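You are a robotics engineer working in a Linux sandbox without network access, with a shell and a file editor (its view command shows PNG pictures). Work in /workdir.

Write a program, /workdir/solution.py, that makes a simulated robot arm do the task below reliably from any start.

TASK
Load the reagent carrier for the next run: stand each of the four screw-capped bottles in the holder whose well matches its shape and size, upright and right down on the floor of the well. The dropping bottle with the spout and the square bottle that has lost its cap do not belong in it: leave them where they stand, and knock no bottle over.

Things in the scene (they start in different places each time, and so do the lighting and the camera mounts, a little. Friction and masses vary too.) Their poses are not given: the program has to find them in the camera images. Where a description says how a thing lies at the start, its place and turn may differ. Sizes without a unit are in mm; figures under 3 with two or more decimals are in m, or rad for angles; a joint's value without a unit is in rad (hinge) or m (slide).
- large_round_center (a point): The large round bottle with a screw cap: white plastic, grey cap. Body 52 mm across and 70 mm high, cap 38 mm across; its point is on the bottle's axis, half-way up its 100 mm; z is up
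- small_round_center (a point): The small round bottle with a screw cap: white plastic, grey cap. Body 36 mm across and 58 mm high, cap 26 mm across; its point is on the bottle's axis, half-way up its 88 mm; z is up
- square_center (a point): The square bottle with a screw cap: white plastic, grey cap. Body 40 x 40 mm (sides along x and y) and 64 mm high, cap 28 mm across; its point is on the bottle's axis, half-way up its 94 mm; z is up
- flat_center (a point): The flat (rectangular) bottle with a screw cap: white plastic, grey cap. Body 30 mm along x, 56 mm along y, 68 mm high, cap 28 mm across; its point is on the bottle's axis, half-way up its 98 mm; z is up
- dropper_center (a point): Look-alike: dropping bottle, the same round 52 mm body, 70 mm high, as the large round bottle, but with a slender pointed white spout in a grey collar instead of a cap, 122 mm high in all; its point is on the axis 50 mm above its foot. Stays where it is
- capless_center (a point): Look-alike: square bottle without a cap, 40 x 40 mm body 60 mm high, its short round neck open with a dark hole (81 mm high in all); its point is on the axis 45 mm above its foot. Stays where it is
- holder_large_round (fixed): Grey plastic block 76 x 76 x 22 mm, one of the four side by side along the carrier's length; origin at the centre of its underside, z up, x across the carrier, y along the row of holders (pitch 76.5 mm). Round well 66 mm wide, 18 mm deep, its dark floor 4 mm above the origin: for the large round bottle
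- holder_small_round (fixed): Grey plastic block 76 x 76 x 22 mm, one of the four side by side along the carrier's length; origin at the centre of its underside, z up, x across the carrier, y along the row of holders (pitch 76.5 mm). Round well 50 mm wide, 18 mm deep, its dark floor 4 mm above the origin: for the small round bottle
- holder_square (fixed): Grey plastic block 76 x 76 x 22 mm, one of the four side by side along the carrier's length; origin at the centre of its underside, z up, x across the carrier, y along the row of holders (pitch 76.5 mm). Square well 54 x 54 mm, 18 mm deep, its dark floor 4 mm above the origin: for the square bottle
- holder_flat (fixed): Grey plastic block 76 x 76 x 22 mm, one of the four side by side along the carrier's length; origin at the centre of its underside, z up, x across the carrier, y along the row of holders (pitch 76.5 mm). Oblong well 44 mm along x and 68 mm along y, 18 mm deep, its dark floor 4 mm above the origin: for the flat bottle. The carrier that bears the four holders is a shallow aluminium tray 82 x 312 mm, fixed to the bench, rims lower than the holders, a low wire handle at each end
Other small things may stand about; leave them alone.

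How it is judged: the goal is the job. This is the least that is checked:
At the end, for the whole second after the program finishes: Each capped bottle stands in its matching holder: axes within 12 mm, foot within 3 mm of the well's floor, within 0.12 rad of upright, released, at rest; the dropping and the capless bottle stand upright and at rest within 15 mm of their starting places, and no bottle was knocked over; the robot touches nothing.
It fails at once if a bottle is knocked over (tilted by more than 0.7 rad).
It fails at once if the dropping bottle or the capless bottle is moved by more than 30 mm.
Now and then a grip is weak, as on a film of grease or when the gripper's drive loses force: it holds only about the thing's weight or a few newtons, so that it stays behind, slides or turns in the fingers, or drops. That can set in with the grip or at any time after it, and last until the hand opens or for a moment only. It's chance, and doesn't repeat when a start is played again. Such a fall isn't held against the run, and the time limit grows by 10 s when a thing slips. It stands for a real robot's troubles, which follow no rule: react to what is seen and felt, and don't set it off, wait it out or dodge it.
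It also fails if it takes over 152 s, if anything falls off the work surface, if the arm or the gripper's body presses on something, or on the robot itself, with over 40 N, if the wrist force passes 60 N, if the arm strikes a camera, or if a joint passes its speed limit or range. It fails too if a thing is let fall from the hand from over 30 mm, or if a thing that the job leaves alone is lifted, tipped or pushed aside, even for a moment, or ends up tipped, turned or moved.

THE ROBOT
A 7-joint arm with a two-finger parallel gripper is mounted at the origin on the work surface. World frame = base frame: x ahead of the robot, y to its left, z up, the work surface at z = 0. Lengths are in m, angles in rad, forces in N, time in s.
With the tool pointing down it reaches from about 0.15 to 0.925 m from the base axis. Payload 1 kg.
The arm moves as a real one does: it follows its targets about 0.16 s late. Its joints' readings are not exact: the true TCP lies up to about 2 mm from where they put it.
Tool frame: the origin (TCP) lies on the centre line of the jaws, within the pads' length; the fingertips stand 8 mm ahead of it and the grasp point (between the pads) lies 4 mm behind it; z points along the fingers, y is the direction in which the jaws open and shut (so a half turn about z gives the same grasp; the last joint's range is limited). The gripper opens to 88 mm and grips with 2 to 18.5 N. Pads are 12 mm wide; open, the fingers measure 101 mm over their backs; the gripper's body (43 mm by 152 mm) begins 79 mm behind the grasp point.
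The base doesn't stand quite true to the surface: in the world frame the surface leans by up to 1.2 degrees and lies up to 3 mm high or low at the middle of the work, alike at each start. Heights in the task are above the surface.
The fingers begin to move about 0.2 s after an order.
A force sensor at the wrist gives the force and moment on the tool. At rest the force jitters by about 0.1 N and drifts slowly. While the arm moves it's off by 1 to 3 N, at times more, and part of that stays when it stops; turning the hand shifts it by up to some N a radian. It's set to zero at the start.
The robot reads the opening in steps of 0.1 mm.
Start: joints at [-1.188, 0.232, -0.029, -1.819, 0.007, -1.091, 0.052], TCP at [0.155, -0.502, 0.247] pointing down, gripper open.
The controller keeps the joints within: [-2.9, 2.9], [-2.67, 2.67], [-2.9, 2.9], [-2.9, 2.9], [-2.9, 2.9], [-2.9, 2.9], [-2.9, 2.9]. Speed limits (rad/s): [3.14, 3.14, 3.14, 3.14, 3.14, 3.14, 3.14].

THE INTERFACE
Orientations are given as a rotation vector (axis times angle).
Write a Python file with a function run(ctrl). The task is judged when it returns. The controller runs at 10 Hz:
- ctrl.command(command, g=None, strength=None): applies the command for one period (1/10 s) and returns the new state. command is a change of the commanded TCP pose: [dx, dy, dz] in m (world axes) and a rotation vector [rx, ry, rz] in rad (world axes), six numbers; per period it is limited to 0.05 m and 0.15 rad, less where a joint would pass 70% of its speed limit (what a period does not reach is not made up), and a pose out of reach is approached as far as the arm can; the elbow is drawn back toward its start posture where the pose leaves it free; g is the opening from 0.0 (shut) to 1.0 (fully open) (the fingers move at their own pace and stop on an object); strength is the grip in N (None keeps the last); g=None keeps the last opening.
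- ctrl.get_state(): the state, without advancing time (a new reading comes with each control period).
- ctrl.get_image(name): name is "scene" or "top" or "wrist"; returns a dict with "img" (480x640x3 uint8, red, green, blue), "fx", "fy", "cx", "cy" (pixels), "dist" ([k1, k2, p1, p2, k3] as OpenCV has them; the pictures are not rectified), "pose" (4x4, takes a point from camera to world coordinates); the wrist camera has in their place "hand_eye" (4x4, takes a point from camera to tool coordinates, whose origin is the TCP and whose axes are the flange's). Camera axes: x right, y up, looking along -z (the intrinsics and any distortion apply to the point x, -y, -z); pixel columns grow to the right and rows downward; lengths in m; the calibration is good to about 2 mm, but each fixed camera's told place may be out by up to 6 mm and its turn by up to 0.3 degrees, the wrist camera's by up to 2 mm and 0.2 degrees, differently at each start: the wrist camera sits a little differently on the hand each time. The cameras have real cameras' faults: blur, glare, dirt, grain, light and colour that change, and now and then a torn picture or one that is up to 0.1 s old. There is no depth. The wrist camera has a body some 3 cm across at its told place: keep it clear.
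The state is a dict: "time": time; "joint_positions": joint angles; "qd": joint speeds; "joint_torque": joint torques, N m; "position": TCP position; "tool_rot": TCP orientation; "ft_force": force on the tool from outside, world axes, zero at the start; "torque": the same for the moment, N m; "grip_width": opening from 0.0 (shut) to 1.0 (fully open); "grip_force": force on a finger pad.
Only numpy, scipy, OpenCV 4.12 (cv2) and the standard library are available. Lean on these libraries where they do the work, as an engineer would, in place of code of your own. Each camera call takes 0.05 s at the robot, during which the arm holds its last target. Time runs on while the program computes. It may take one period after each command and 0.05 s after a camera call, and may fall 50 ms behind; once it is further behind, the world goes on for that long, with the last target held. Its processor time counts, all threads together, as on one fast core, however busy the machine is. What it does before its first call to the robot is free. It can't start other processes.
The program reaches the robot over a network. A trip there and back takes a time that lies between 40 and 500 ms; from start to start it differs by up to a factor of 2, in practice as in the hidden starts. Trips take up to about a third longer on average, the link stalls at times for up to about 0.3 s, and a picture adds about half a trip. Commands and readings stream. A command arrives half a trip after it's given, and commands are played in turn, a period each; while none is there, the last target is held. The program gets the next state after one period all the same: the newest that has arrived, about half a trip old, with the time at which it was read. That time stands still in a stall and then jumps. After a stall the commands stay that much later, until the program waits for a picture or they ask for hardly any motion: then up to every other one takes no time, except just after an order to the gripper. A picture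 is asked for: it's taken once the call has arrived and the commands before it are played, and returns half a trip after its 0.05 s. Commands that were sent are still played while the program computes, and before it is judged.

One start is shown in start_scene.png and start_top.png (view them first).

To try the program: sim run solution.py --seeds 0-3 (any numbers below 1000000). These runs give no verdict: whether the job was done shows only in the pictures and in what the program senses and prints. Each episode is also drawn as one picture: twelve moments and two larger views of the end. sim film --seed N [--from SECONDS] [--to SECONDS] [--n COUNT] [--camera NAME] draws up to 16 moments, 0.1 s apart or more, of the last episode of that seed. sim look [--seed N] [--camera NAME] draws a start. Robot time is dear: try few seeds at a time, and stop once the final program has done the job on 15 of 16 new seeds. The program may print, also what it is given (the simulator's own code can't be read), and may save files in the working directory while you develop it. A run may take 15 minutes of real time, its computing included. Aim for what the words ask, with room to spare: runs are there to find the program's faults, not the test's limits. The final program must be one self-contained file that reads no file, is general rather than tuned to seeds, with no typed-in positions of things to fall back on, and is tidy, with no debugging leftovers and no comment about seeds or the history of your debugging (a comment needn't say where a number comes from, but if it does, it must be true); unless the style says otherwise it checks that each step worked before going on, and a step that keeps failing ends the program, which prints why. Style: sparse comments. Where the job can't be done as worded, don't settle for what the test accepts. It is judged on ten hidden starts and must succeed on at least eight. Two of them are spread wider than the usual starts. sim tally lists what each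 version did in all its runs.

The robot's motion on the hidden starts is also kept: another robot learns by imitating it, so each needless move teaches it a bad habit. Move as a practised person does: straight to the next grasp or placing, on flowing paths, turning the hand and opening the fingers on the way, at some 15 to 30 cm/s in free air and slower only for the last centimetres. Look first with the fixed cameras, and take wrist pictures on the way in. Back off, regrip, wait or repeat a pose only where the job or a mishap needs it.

View /workdir/start_scene.png

View /workdir/start_top.png

```bash
cd /workdir; ls -la; sim --help; nproc; python3 -c "import cv2,scipy,numpy;print(cv2.__version__,scipy.__version__,numpy.__version__)"; python3 -c "import matplotlib"
```

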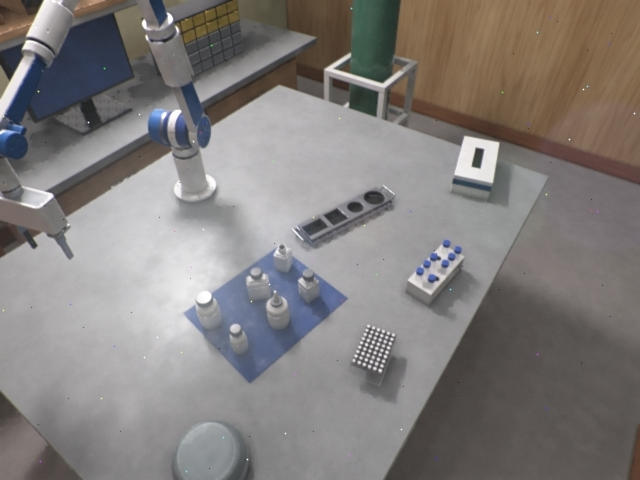

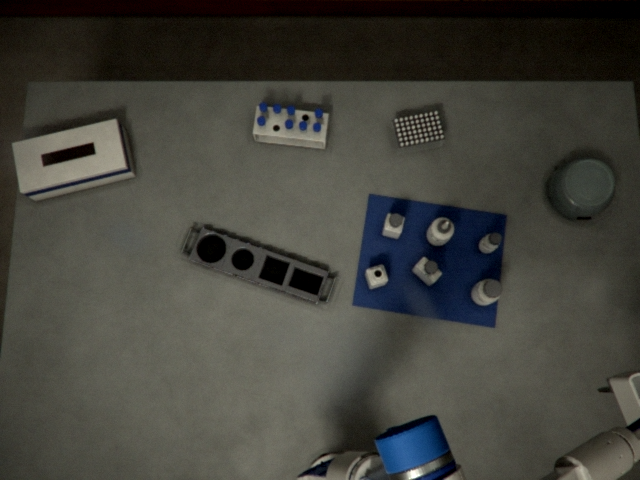

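```text
total 780
drwxr-xr-x  3 agent agent   4096 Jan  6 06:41 .
drwxr-xr-x 23 root  root    4096 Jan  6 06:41 ..
drwxr-xr-x  2 agent agent   4096 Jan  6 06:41 pics
-rw-r--r--  1 agent agent 368550 Jan  1  1970 start_scene.png
-rw-r--r--  1 agent agent 414438 Jan  1  1970 start_top.png
usage: sim [-h] {run,look,film,tally} ...

positional arguments:
  {run,look,film,tally}

options:
  -h, --help            show this help message and exit
4
4.12.0 1.16.1 2.3.5
Traceback (most recent call last):
  File "<string>", line 1, in <module>
    import matplotlib
ModuleNotFoundError: No module named 'matplotlib'
```

```bash
cd /workdir; for c in run look film tally; do sim $c --help; done; for s in 1 2 3 4 5 6; do sim look --seed $s --camera top; done; ls pics
```

```text
usage: sim run [-h] [--seeds SEEDS] [--film] program

positional arguments:
  program

options:
  -h, --help     show this help message and exit
  --seeds SEEDS
  --film
usage: sim look [-h] [--seed SEED] [--camera CAMERA]

options:
  -h, --help       show this help message and exit
  --seed SEED
  --camera CAMERA
usage: sim film [-h] [--seed SEED] [--from START] [--to STOP] [--n N]
                [--camera CAMERA]

options:
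  -h, --help       show this help message and exit
  --seed SEED
  --from START
  --to STOP
  --n N
  --camera CAMERA
usage: sim tally [-h] [program]

positional arguments:
  program

options:
  -h, --help  show this help message and exit
picture: /workdir/pics/look_1.png
picture: /workdir/pics/look_2.png
picture: /workdir/pics/look_3.png
picture: /workdir/pics/look_4.png
picture: /workdir/pics/look_5.png
picture: /workdir/pics/look_6.png
look_1.png
look_2.png
look_3.png
look_4.png
look_5.png
look_6.png
```

```bash
cd /workdir; python3 -c "
import cv2,numpy as np
I=[cv2.imread(f'pics/look_{i}.png') for i in range(1,7)]
print(I[0].shape)
cv2.imwrite('m.png',np.vstack([np.hstack(I[:3]),np.hstack(I[3:])]))"
```

View /workdir/m.png

```text
(480, 640, 3)
```

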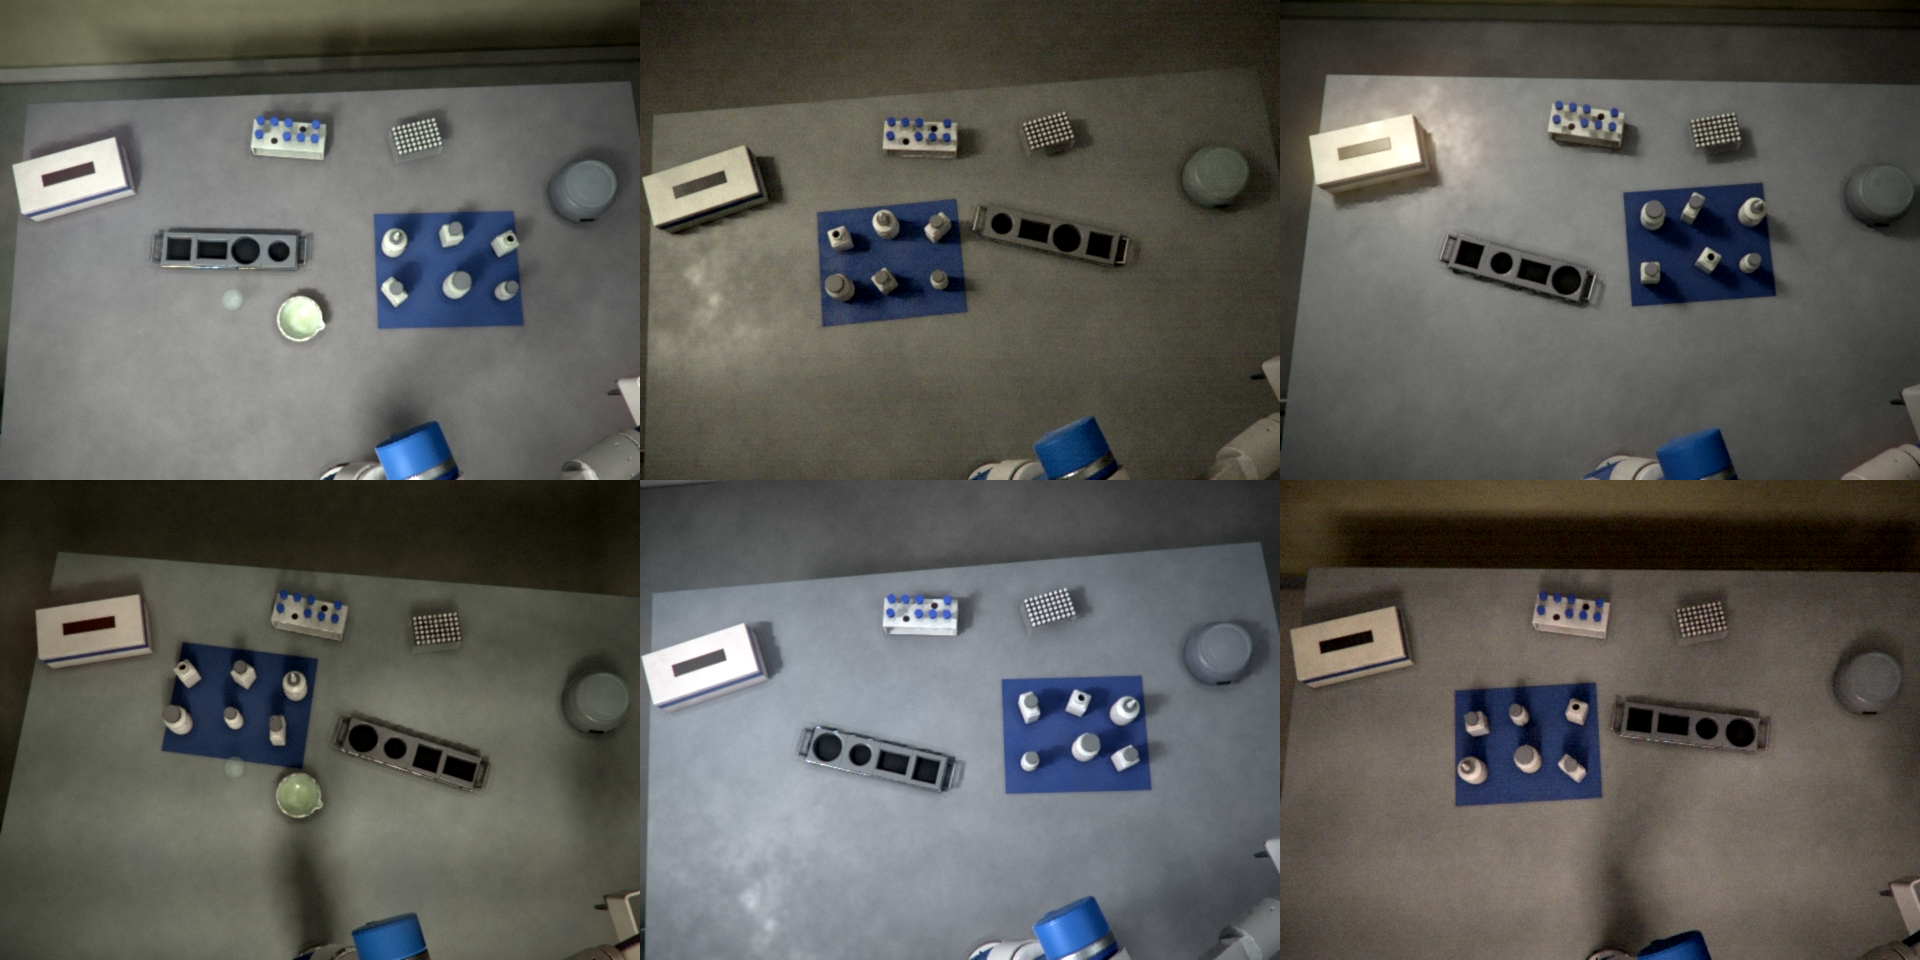

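```bash
cd /workdir; mkdir -p d; cat > probe.py <<'E'
import numpy as np, pickle, cv2, time
def run(ctrl):
    np.set_printoptions(precision=4,suppress=True)
    s=ctrl.get_state(); print(s)
    D={}
    for n in ['top','scene','wrist']:
        D[n]=ctrl.get_image(n); print(n,{k:v for k,v in D[n].items() if k!='img'}, ctrl.get_state()['time'])
    pickle.dump(D,open('d/p0.pkl','wb'))
    cv2.imwrite('d/w.png',D['wrist']['img'][...,::-1])
E
sim run probe.py --seeds 0; ls d pics
```

```text
seed 0: ran (1.63 s)
  peaks (forces smoothed over 0.04 s; joint_speed as a share of its limit): {'wrist_N': 0.01, 'joint_speed': 0.0}
  printed:
    {'time': 0.0, 'joint_positions': array([-1.1875,  0.2315, -0.0286, -1.8203,  0.0076, -1.0907,  0.0521]), 'qd': array([-0.0006, -0.0004, -0.0007,  0.0001,  0.0001,  0.0016, -0.0001]), 'joint_torque': array([ -0.2053, -13.3382,  -0.4867,   5.8163,  -0.24  ,   0.0153,
             0.0207]), 'position': array([ 0.155 , -0.5012,  0.2461]), 'tool_rot': array([-2.5278,  1.8644,  0.0009]), 'ft_force': array([0., 0., 0.]), 'torque': array([-0.0035, -0.0023, -0.0053]), 'grip_force': 0.0, 'grip_width': 1.0005447117566952}
    top {'fx': 605.0666666666666, 'fy': 605.0666666666666, 'cx': 336.3, 'cy': 253.76666666666665, 'dist': array([-0.0024,  0.    ,  0.    ,  0.    ,  0.    ]), 'pose': array([[-0.023 ,  0.9734, -0.2279,  0.2205],
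           [-0.9997, -0.0231,  0.0022, -0.005 ],
           [-0.0032,  0.2279,  0.9737,  1.3464],
           [ 0.    ,  0.    ,  0.    ,  1.    ]])} 0.0917
    scene {'fx': 434.21, 'fy': 433.64, 'cx': 319.42, 'cy': 237.98, 'dist': array([-0.0513,  0.063 , -0.0003,  0.0013, -0.0217]), 'pose': array([[ 0.8274, -0.4252,  0.3668,  0.9468],
           [ 0.5613,  0.6064, -0.5633, -0.6666],
           [ 0.0171,  0.672 ,  0.7404,  0.9457],
           [ 0.    ,  0.    ,  0.    ,  1.    ]])} 0.2
    wrist {'fx': 393.75, 'fy': 393.2, 'cx': 322.88, 'cy': 241.4, 'dist': array([-0.0551,  0.0614, -0.0003,  0.0012, -0.0211]), 'hand_eye': array([[-0.001 ,  0.9623,  0.2719,  0.0712],
           [ 1.    ,  0.0011, -0.0001, -0.0136],
           [-0.0004,  0.2719, -0.9623, -0.1389],
           [ 0.    ,  0.    ,  0.    ,  1.    ]])} 0.3167
1 run
d:
p0.pkl
w.png

pics:
look_1.png
look_2.png
look_3.png
look_4.png
look_5.png
look_6.png
```

View /workdir/d/w.png

```bash
cd /workdir; python3 -c "
import cv2,numpy as np,pickle
from scipy.spatial.transform import Rotation as R
print(R.from_rotvec([-2.5278,  1.8644,  0.0009]).as_matrix())
D=pickle.load(open('d/p0.pkl','rb'))
a=cv2.resize(D['top']['img'][170:340,340:520],None,fx=5,fy=5,interpolation=cv2.INTER_CUBIC)
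b=cv2.resize(D['scene']['img'][220:390,175:355],None,fx=5,fy=5,interpolation=cv2.INTER_CUBIC)
cv2.imwrite('m.png',np.hstack([a,b])[...,::-1])"
```

View /workdir/m.png

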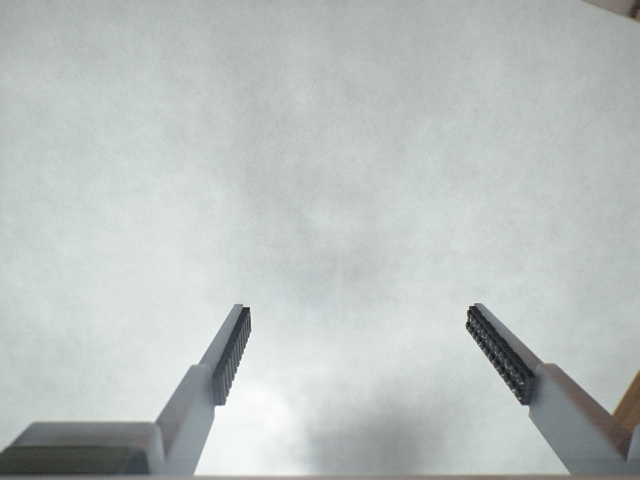

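```text
[[ 2.95343189e-01 -9.55391224e-01 -9.80744914e-05]
 [-9.55390873e-01 -2.95343166e-01  8.32486046e-04]
 [-8.24315493e-04 -1.52169610e-04 -9.99999649e-01]]
```

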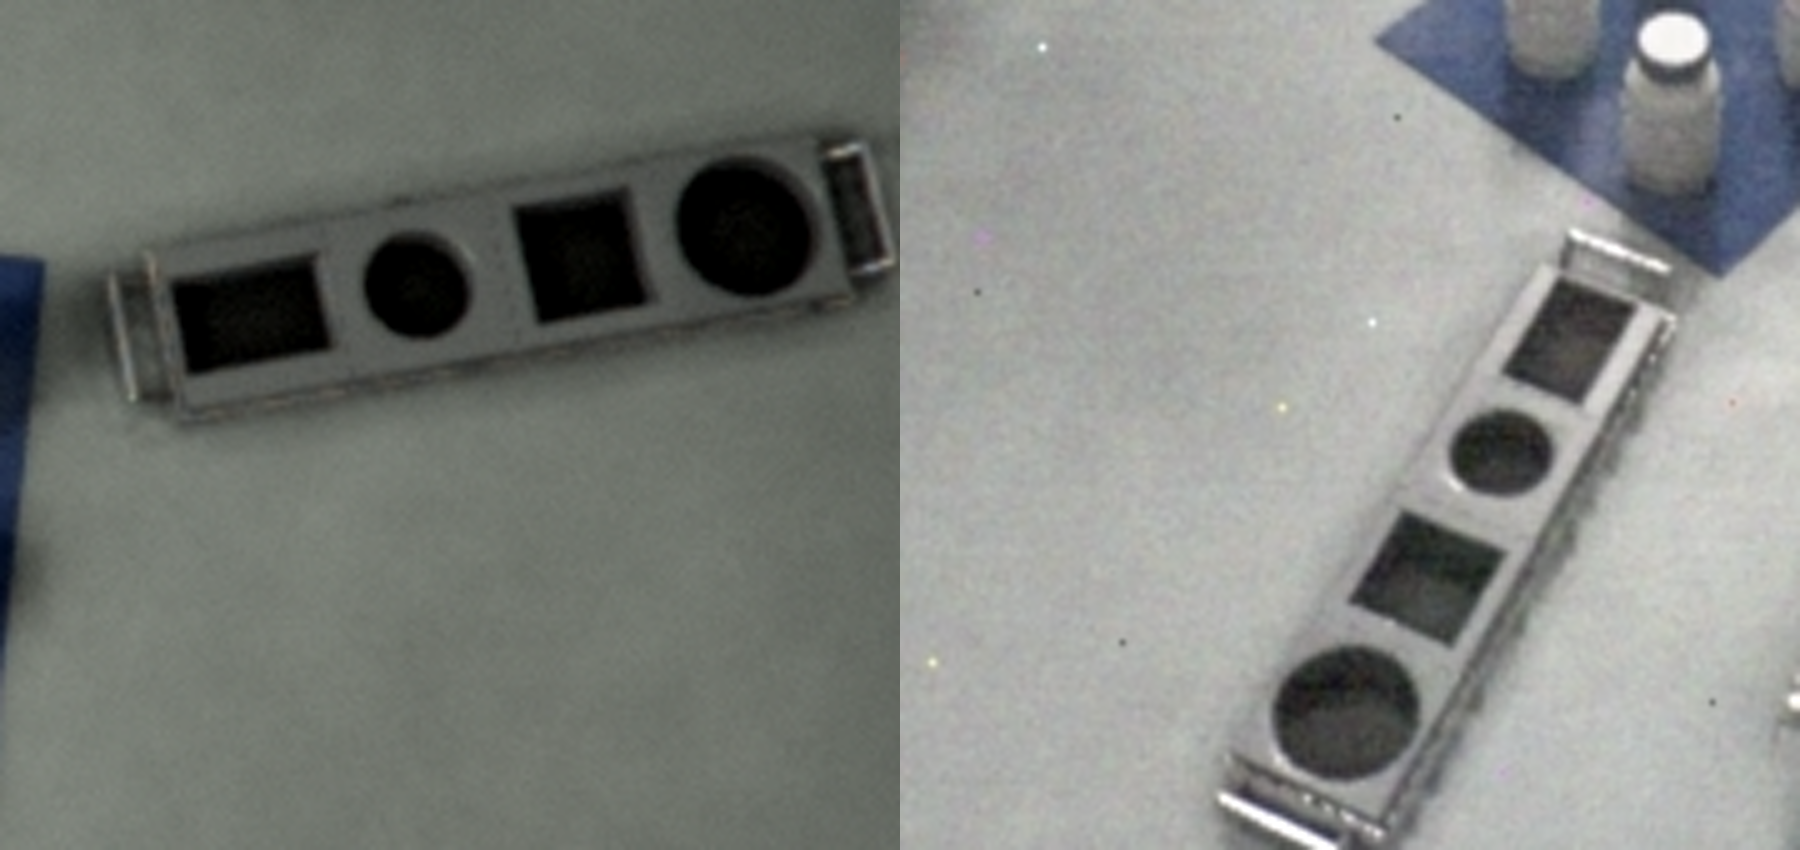

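```bash
cd /workdir; cat > probe.py <<'E'
import numpy as np, pickle, cv2, time, os, glob
def run(ctrl):
    D={}
    for n in ['top','scene']:
        D[n]=ctrl.get_image(n)
    k=len(glob.glob('d/f*.pkl'))
    import random
    pickle.dump(D,open('d/f_%d.pkl'%int(abs(D['top']['pose'][0,3]*1e6)),'wb'))
    print(int(abs(D['top']['pose'][0,3]*1e6)),ctrl.get_state()['time'])
E
sim run probe.py --seeds 0-15 | grep -v peaks | paste - - -
cat > geo.py <<'E'
import numpy as np, cv2
def ray(c,uv,T=None):
    T=c['pose'] if T is None else T
    K=np.array([[c['fx'],0,c['cx']],[0,c['fy'],c['cy']],[0,0,1]])
    p=cv2.undistortPoints(np.array(uv,float).reshape(-1,1,2),K,c['dist']).reshape(-1,2)
    return np.c_[p[:,0],-p[:,1],-np.ones(len(p))]@T[:3,:3].T
def back(c,uv,z):
    d=ray(c,uv);o=c['pose'][:3,3]
    return o+d*((z-o[2])/d[:,2])[:,None]
E
python3 -c "
import pickle,cv2
from geo import *
D=pickle.load(open('d/p0.pkl','rb'))
cv2.imwrite('m.png',np.hstack([D['top']['img'],D['scene']['img']])[...,::-1])"
```

View /workdir/m.png

```text
seed 0: ran (1.52 s)	  printed:	    220452 0.2
seed 1: ran (1.62 s, 0.08 s of it while the program computed)	  printed:	    202542 0.3
seed 2: ran (1.52 s)	  printed:	    213867 0.2
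seed 3: ran (1.63 s, 0.07 s of it while the program computed)	  printed:	    226876 0.3083
seed 4: ran (1.52 s)	  printed:	    203532 0.2
seed 5: ran (1.57 s, 0.05 s of it while the program computed)	  printed:	    212666 0.2583
seed 6: ran (1.62 s, 0.08 s of it while the program computed)	  printed:	    239781 0.3
seed 7: ran (1.59 s, 0.06 s of it while the program computed)	  printed:	    199648 0.275
seed 8: ran (1.52 s)	  printed:	    234569 0.2
seed 9: ran (1.59 s, 0.07 s of it while the program computed)	  printed:	    212815 0.275
seed 10: ran (1.68 s, 0.17 s of it while the program computed)	  printed:	    239143 0.3667
seed 11: ran (1.61 s, 0.05 s of it while the program computed)	  printed:	    209298 0.2833
seed 12: ran (1.52 s)	  printed:	    222258 0.2083
seed 13: ran (1.52 s)	  printed:	    236695 0.2083
seed 14: ran (1.56 s)	  printed:	    233740 0.2333
seed 15: ran (1.54 s)	  printed:	    209857 0.225
16 run
```

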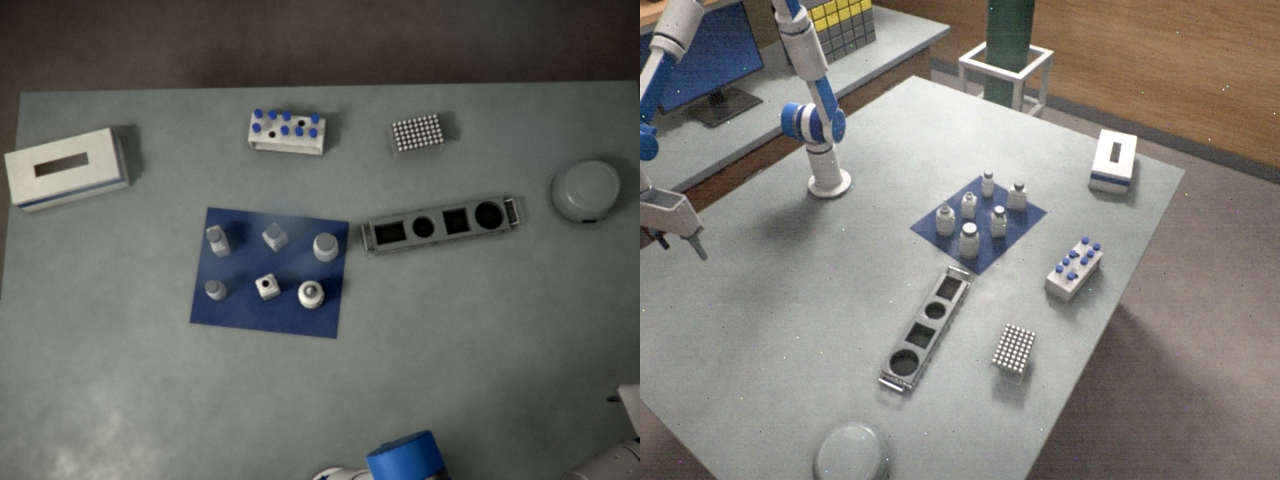

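```bash
cd /workdir; python3 -c "
import pickle,cv2,os
from geo import *
ids=[220452,202542,213867,226876,203532,212666,239781,199648,234569,212815,239143,209298,222258,236695,233740,209857]
T=[];S=[]
for i,k in enumerate(ids):
    os.rename(f'd/f_{k}.pkl',f'd/f{i}.pkl')
    D=pickle.load(open(f'd/f{i}.pkl','rb'));T.append(D['top']['img'][140:380,110:560]);S.append(D['scene']['img'][140:440,130:580])
g=lambda L:np.vstack([np.hstack(L[i:i+4]) for i in range(0,16,4)])[...,::-1]
cv2.imwrite('m.png',g(T));cv2.imwrite('m2.png',g(S))
D=pickle.load(open('d/f0.pkl','rb'))
print(back(D['top'],[[270,272],[440,223],[218,240],[325,246],[310,293]],0.02))
"
cat > probe.py <<'E'
import numpy as np, pickle, cv2
from scipy.spatial.transform import Rotation as R
def run(ctrl):
    s=ctrl.get_state(); p=s['position'].copy(); r=R.from_rotvec(s['tool_rot']); L=[];W=[]
    def go(q,yaw):
        nonlocal p,r
        r1=R.from_euler('z',yaw)*R.from_euler('x',np.pi); dv=(r1*r.inv()).as_rotvec(); d=np.array(q)-p
        n=int(max(np.linalg.norm(d)/0.02,np.linalg.norm(dv)/0.08,5))
        u=np.linspace(0,1,n+1);u=u*u*(3-2*u)
        for a in np.diff(u):
            p=p+a*d; s=ctrl.command(np.r_[a*d,a*dv]); L.append((p.copy(),s))
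        r=r1
        im=ctrl.get_image('wrist'); s=ctrl.get_state(); print('first',s['time'],np.round((s['position']-p)*1e3,1))
        for i in range(4): s=ctrl.command(np.zeros(6)); L.append((p.copy(),s)); print(s['time'],np.round((s['position']-p)*1e3,1),s['ft_force'].round(2))
        im=ctrl.get_image('wrist'); im['s']=ctrl.get_state(); W.append(im); print(im['s']['joint_positions'].round(2))
    go([.53,-.25,.2],0); go([.53,-.1,.16],0); go([.48,.13,.22],0); go([.54,.12,.15],0); go([.44,.06,.15],0.5)
    pickle.dump((L,W),open('d/w0.pkl','wb'))
    I=[w['img'] for w in W]+[ctrl.get_image('top')['img']]
    cv2.imwrite('m3.png',np.vstack([np.hstack(I[:3]),np.hstack(I[3:])])[...,::-1])
E
sim run probe.py --seeds 0
```

View /workdir/m.png

View /workdir/m2.png

View /workdir/m3.png

```text
[[ 0.4926166   0.14126709  0.02      ]
 [ 0.59729898 -0.2456871   0.02      ]
 [ 0.56934557  0.25921636  0.02      ]
 [ 0.54957966  0.01716458  0.02      ]
 [ 0.44299974  0.05244186  0.02      ]]
seed 0: ran (9.85 s, 0.09 s of it while the program computed)
  peaks (forces smoothed over 0.04 s; joint_speed as a share of its limit): {'wrist_N': 0.56, 'joint_speed': 0.41}
  printed:
    first 2.3 [-2.  -0.8  0.7]
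    2.4 [-0.4 -0.2  0.5] [-1.49 -0.42 -0.41]
    2.5 [-0.2 -0.4  0.5] [-1.66 -0.66 -0.05]
    2.6 [-0.2 -0.6  0.5] [-1.55 -0.63 -0.12]
    2.7 [-0.2 -0.7  0.5] [-1.37 -0.4  -0.35]
    [-0.58  0.35  0.24 -1.77 -0.1  -1.03 -0.3 ]
    first 3.625 [ 0.6 -8.4  2.3]
    3.725 [ 0.4 -2.1  0.7] [-2.1  -0.53 -0.17]
    3.825 [ 0.3 -1.1  0.4] [-1.48 -0.74 -0.13]
    3.925 [-0.1 -1.2  0.4] [-1.6  -0.59 -0.32]
    4.025 [-0.7 -1.1  0.3] [-1.63 -0.4  -0.06]
    [-0.29  0.32  0.19 -1.92 -0.08 -0.91 -0.06]
    first 5.4583 [ 0.7 -5.8 -1.6]
    5.5583 [-0.1 -1.  -0.4] [-1.22 -0.41  0.41]
    5.6583 [-0.2 -0.5  0.1] [-1.18 -0.5  -0.13]
    5.7583 [-0.1 -0.8  0.6] [-1.24 -0.92 -0.1 ]
    5.8583 [ 0.  -0.9  1.1] [-1.36 -0.51 -0.07]
    [ 0.17  0.18  0.18 -1.94 -0.04 -1.02  0.37]
    first 6.5833 [-7.3  1.8  7.2]
    6.6833 [-2.6  0.7  1.6] [-0.41 -0.68  0.05]
    6.7833 [-0.7 -0.3  0.9] [-1.78 -0.59 -0.17]
    6.8833 [ 0.  -1.1  1.1] [-1.57 -0.39  0.07]
    6.9833 [ 0.2 -1.1  1. ] [-1.65 -0.32  0.06]
    [ 0.18  0.36  0.12 -1.88 -0.05 -0.9   0.32]
    first 7.8167 [8.8 5.1 0.4]
    7.9167 [3.  2.  0.5] [-1.89  0.1   0.58]
    8.0167 [1.5 0.6 0.4] [-1.73 -1.61  0.01]
    8.1167 [ 1.  -0.4  0.3] [-1.67 -0.93  0.11]
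    8.2167 [ 0.6 -0.7  0.3] [-1.67 -1.1   0.2 ]
    [ 0.11  0.19  0.1  -2.13 -0.03 -0.83 -0.27]
seed 0 drawn, picture: /workdir/pics/film_18_0.png
1 run
```

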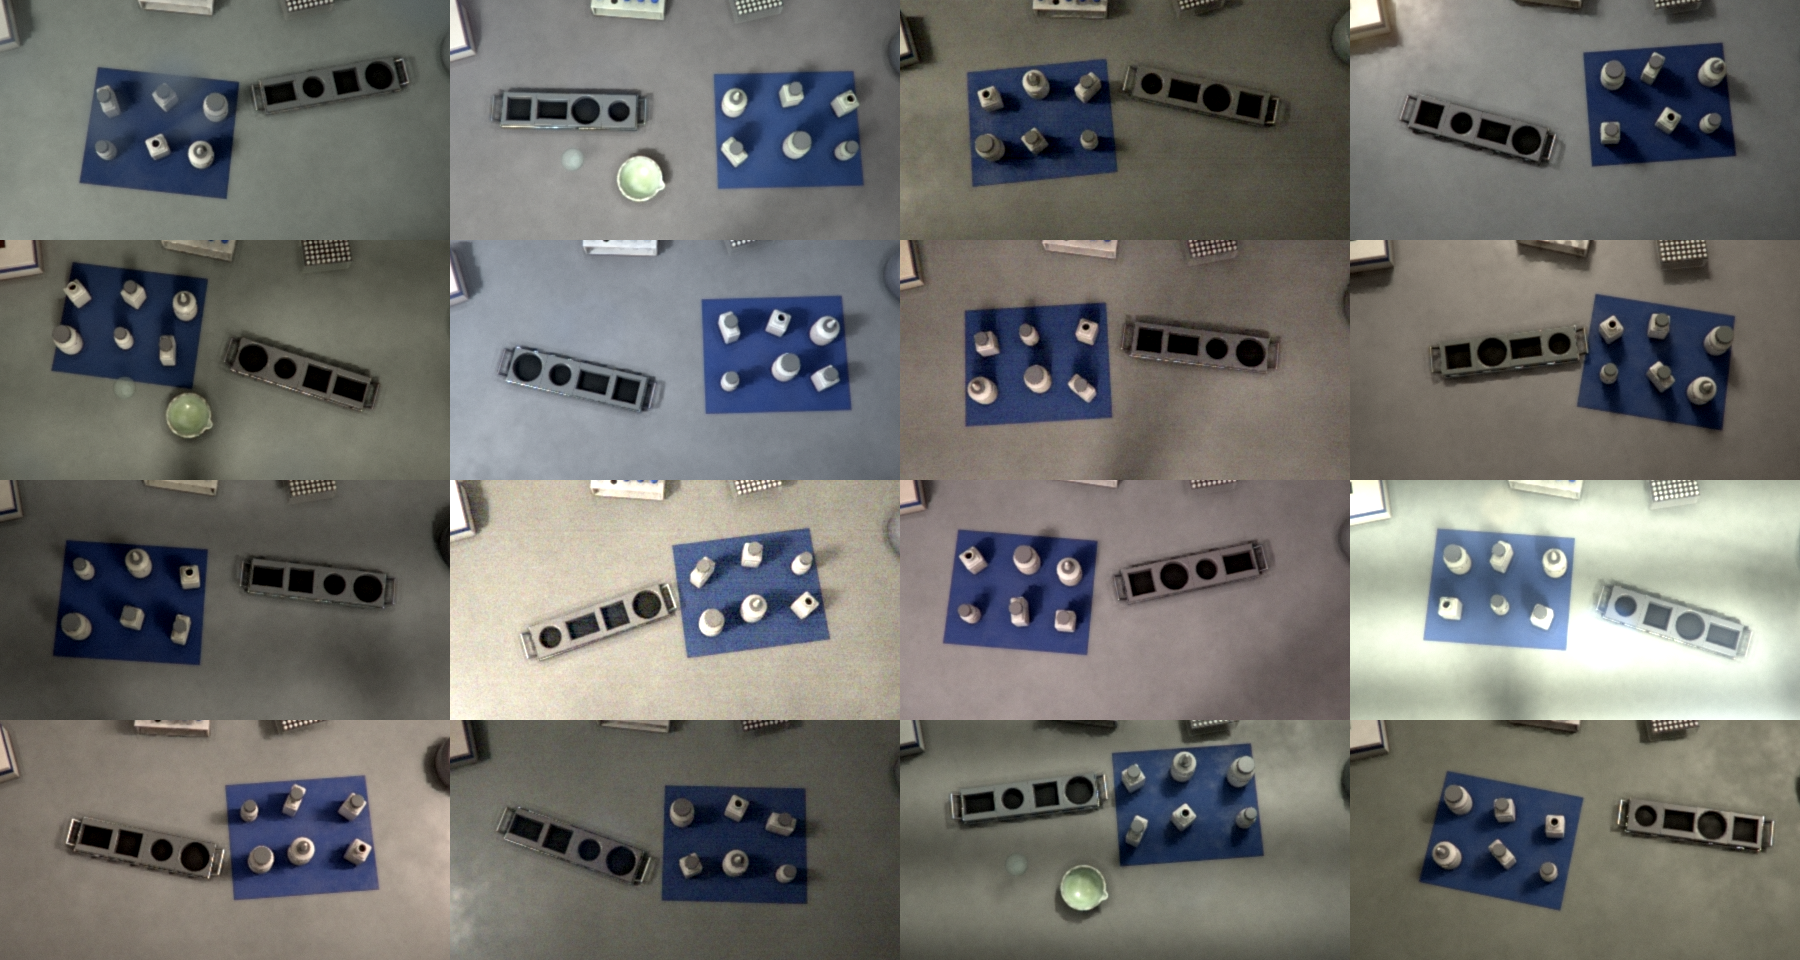

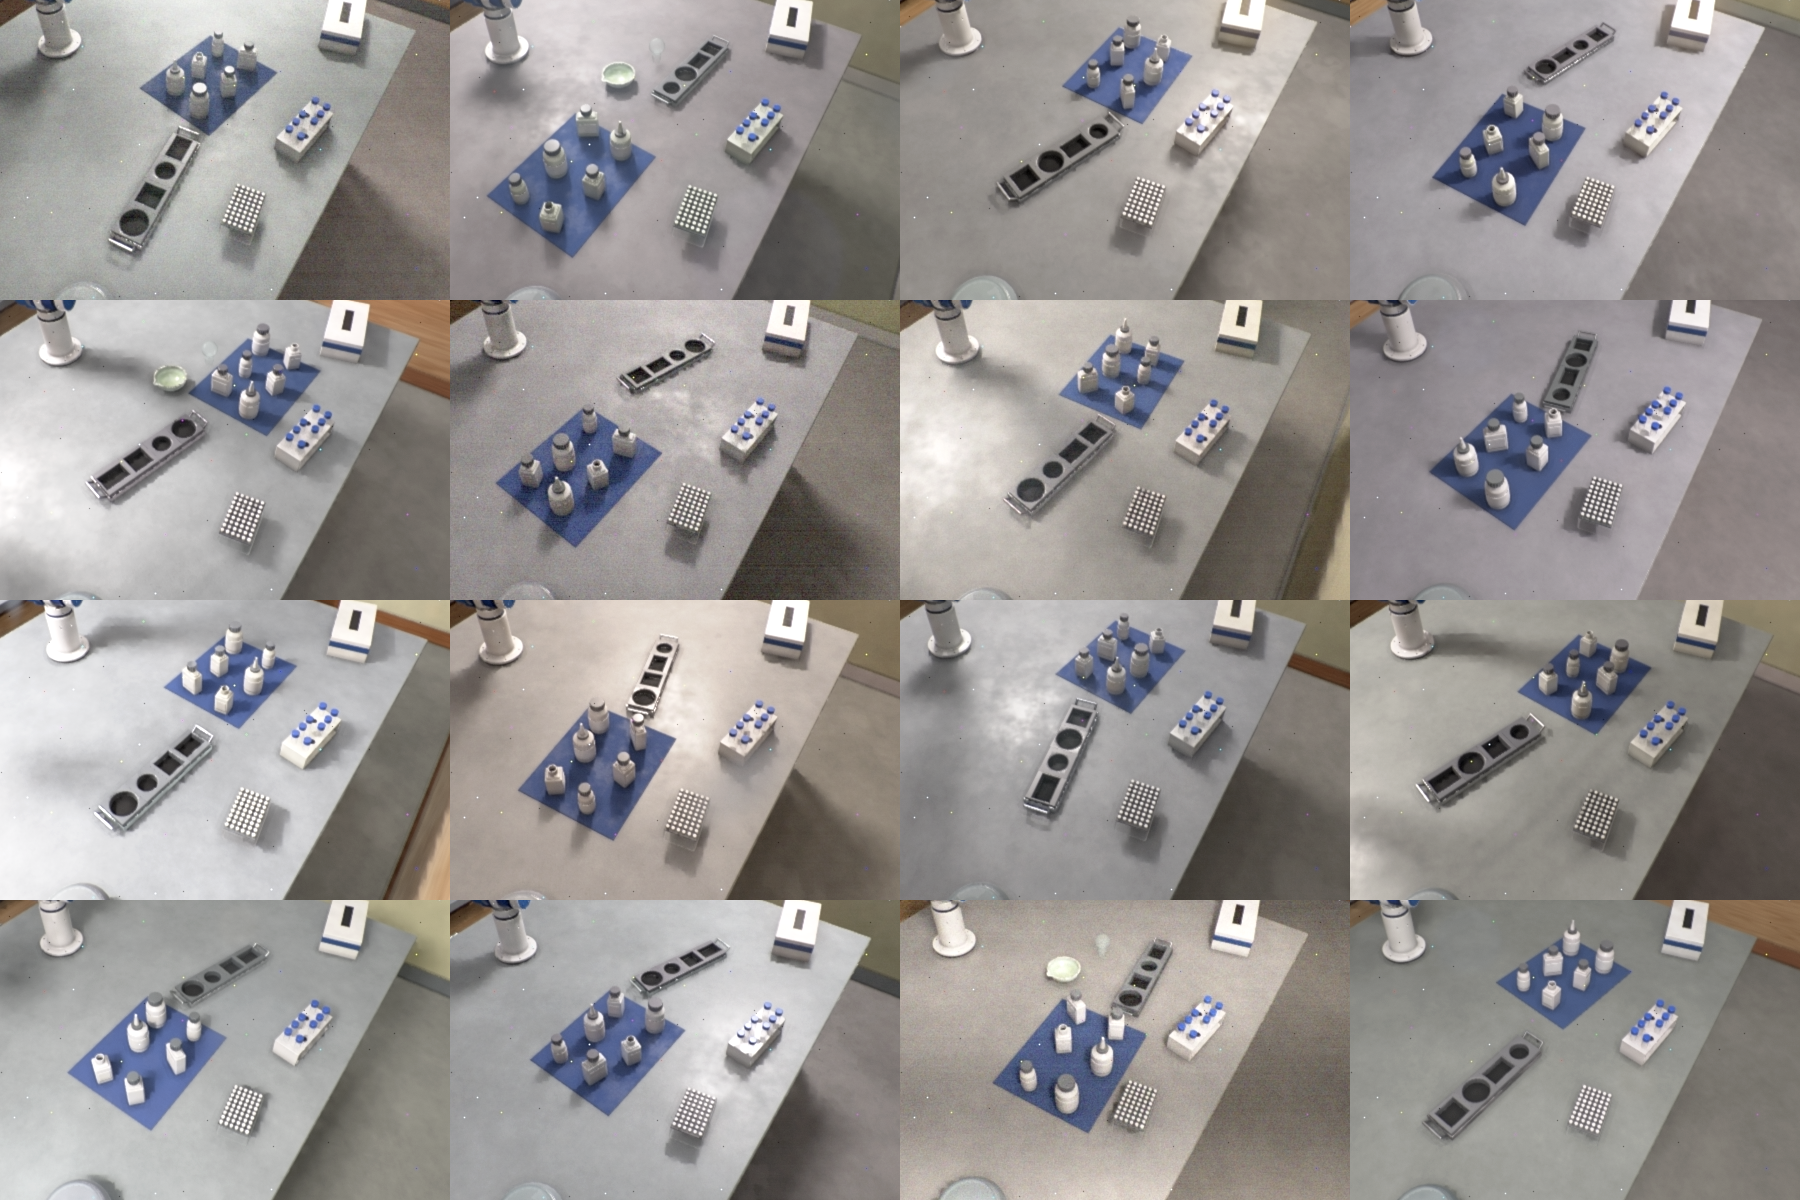

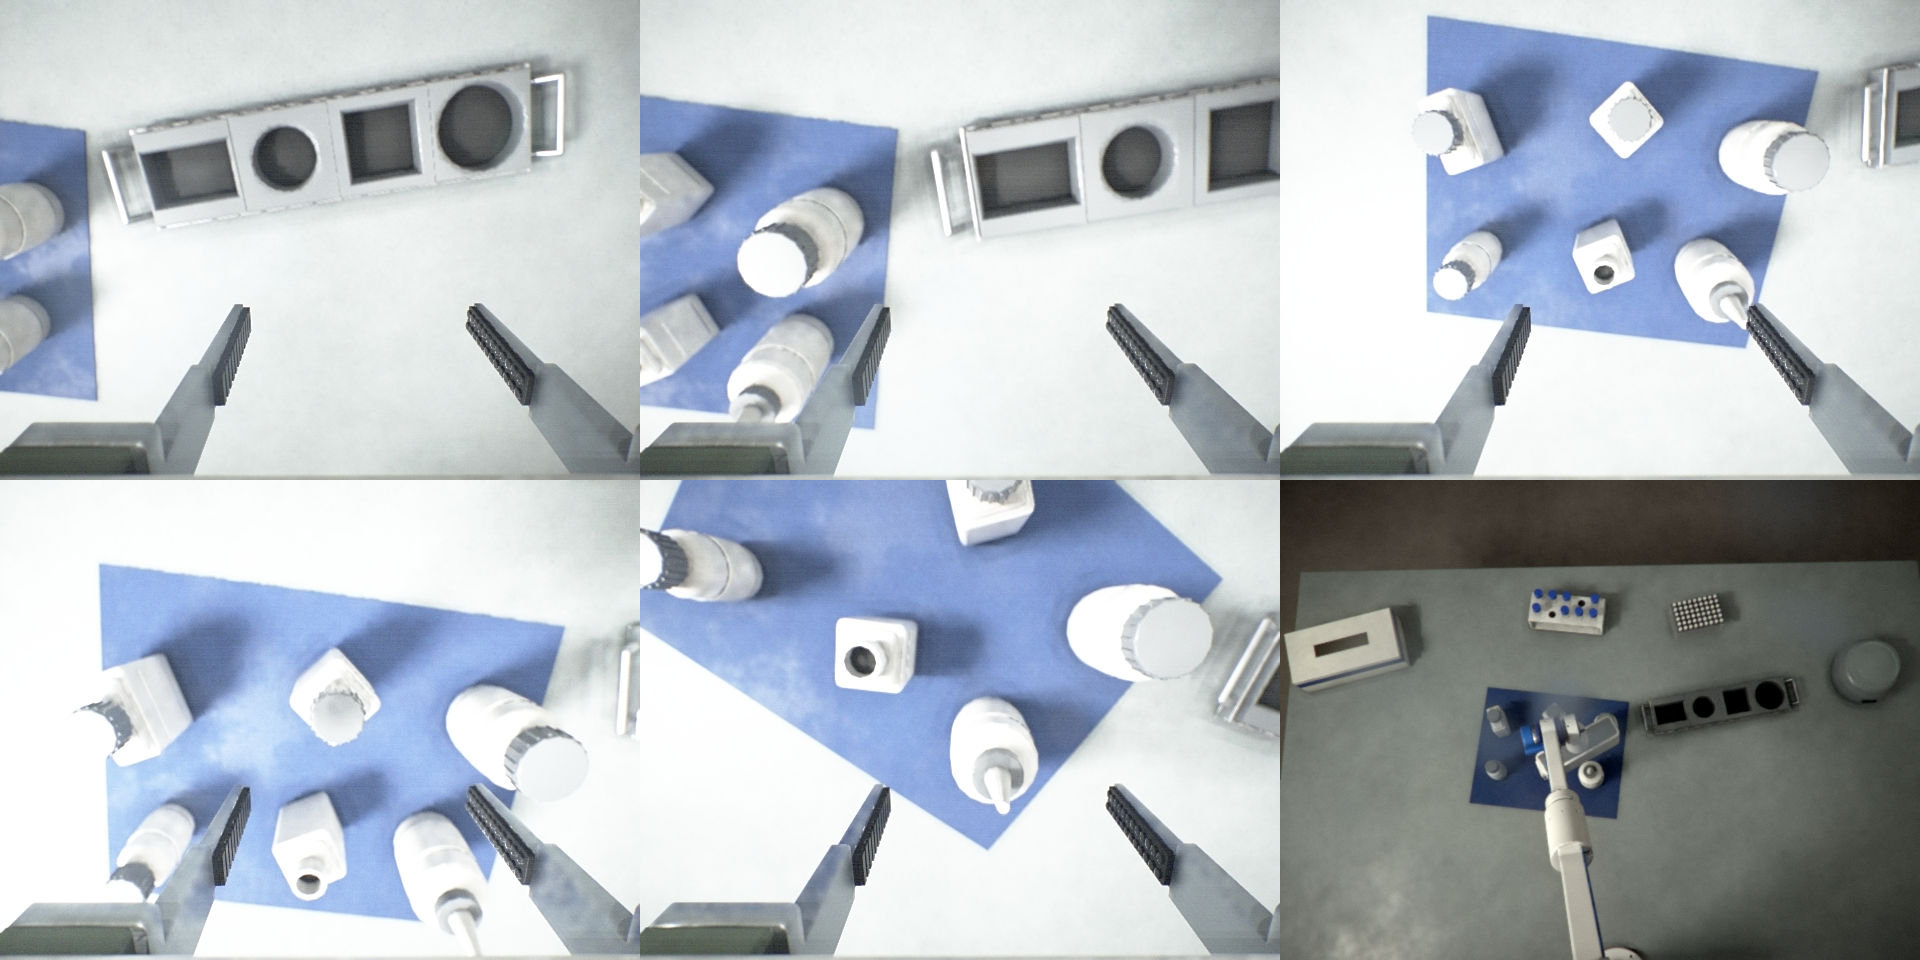

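```bash
cd /workdir; python3 -c "
import pickle,cv2
from geo import *
o=[]
for s,(u,v) in [(1,(330,200)),(4,(325,200)),(14,(320,195))]:
    D=pickle.load(open(f'd/f{s}.pkl','rb'));o.append(cv2.resize(D['scene']['img'][v-50:v+50,u-50:u+50],None,fx=6,fy=6,interpolation=cv2.INTER_CUBIC))
L,W=pickle.load(open('d/w0.pkl','rb'))
z=lambda im,u,v:cv2.resize(im[v-100:v+100,u-100:u+100],None,fx=3,fy=3,interpolation=cv2.INTER_CUBIC)
p=[z(W[1]['img'],150,250),z(W[3]['img'],140,230),z(W[3]['img'],380,380)]
cv2.imwrite('m.png',np.vstack([np.hstack(o),np.hstack(p)])[...,::-1])"
```

View /workdir/m.png

View /workdir/pics/film_18_0.png

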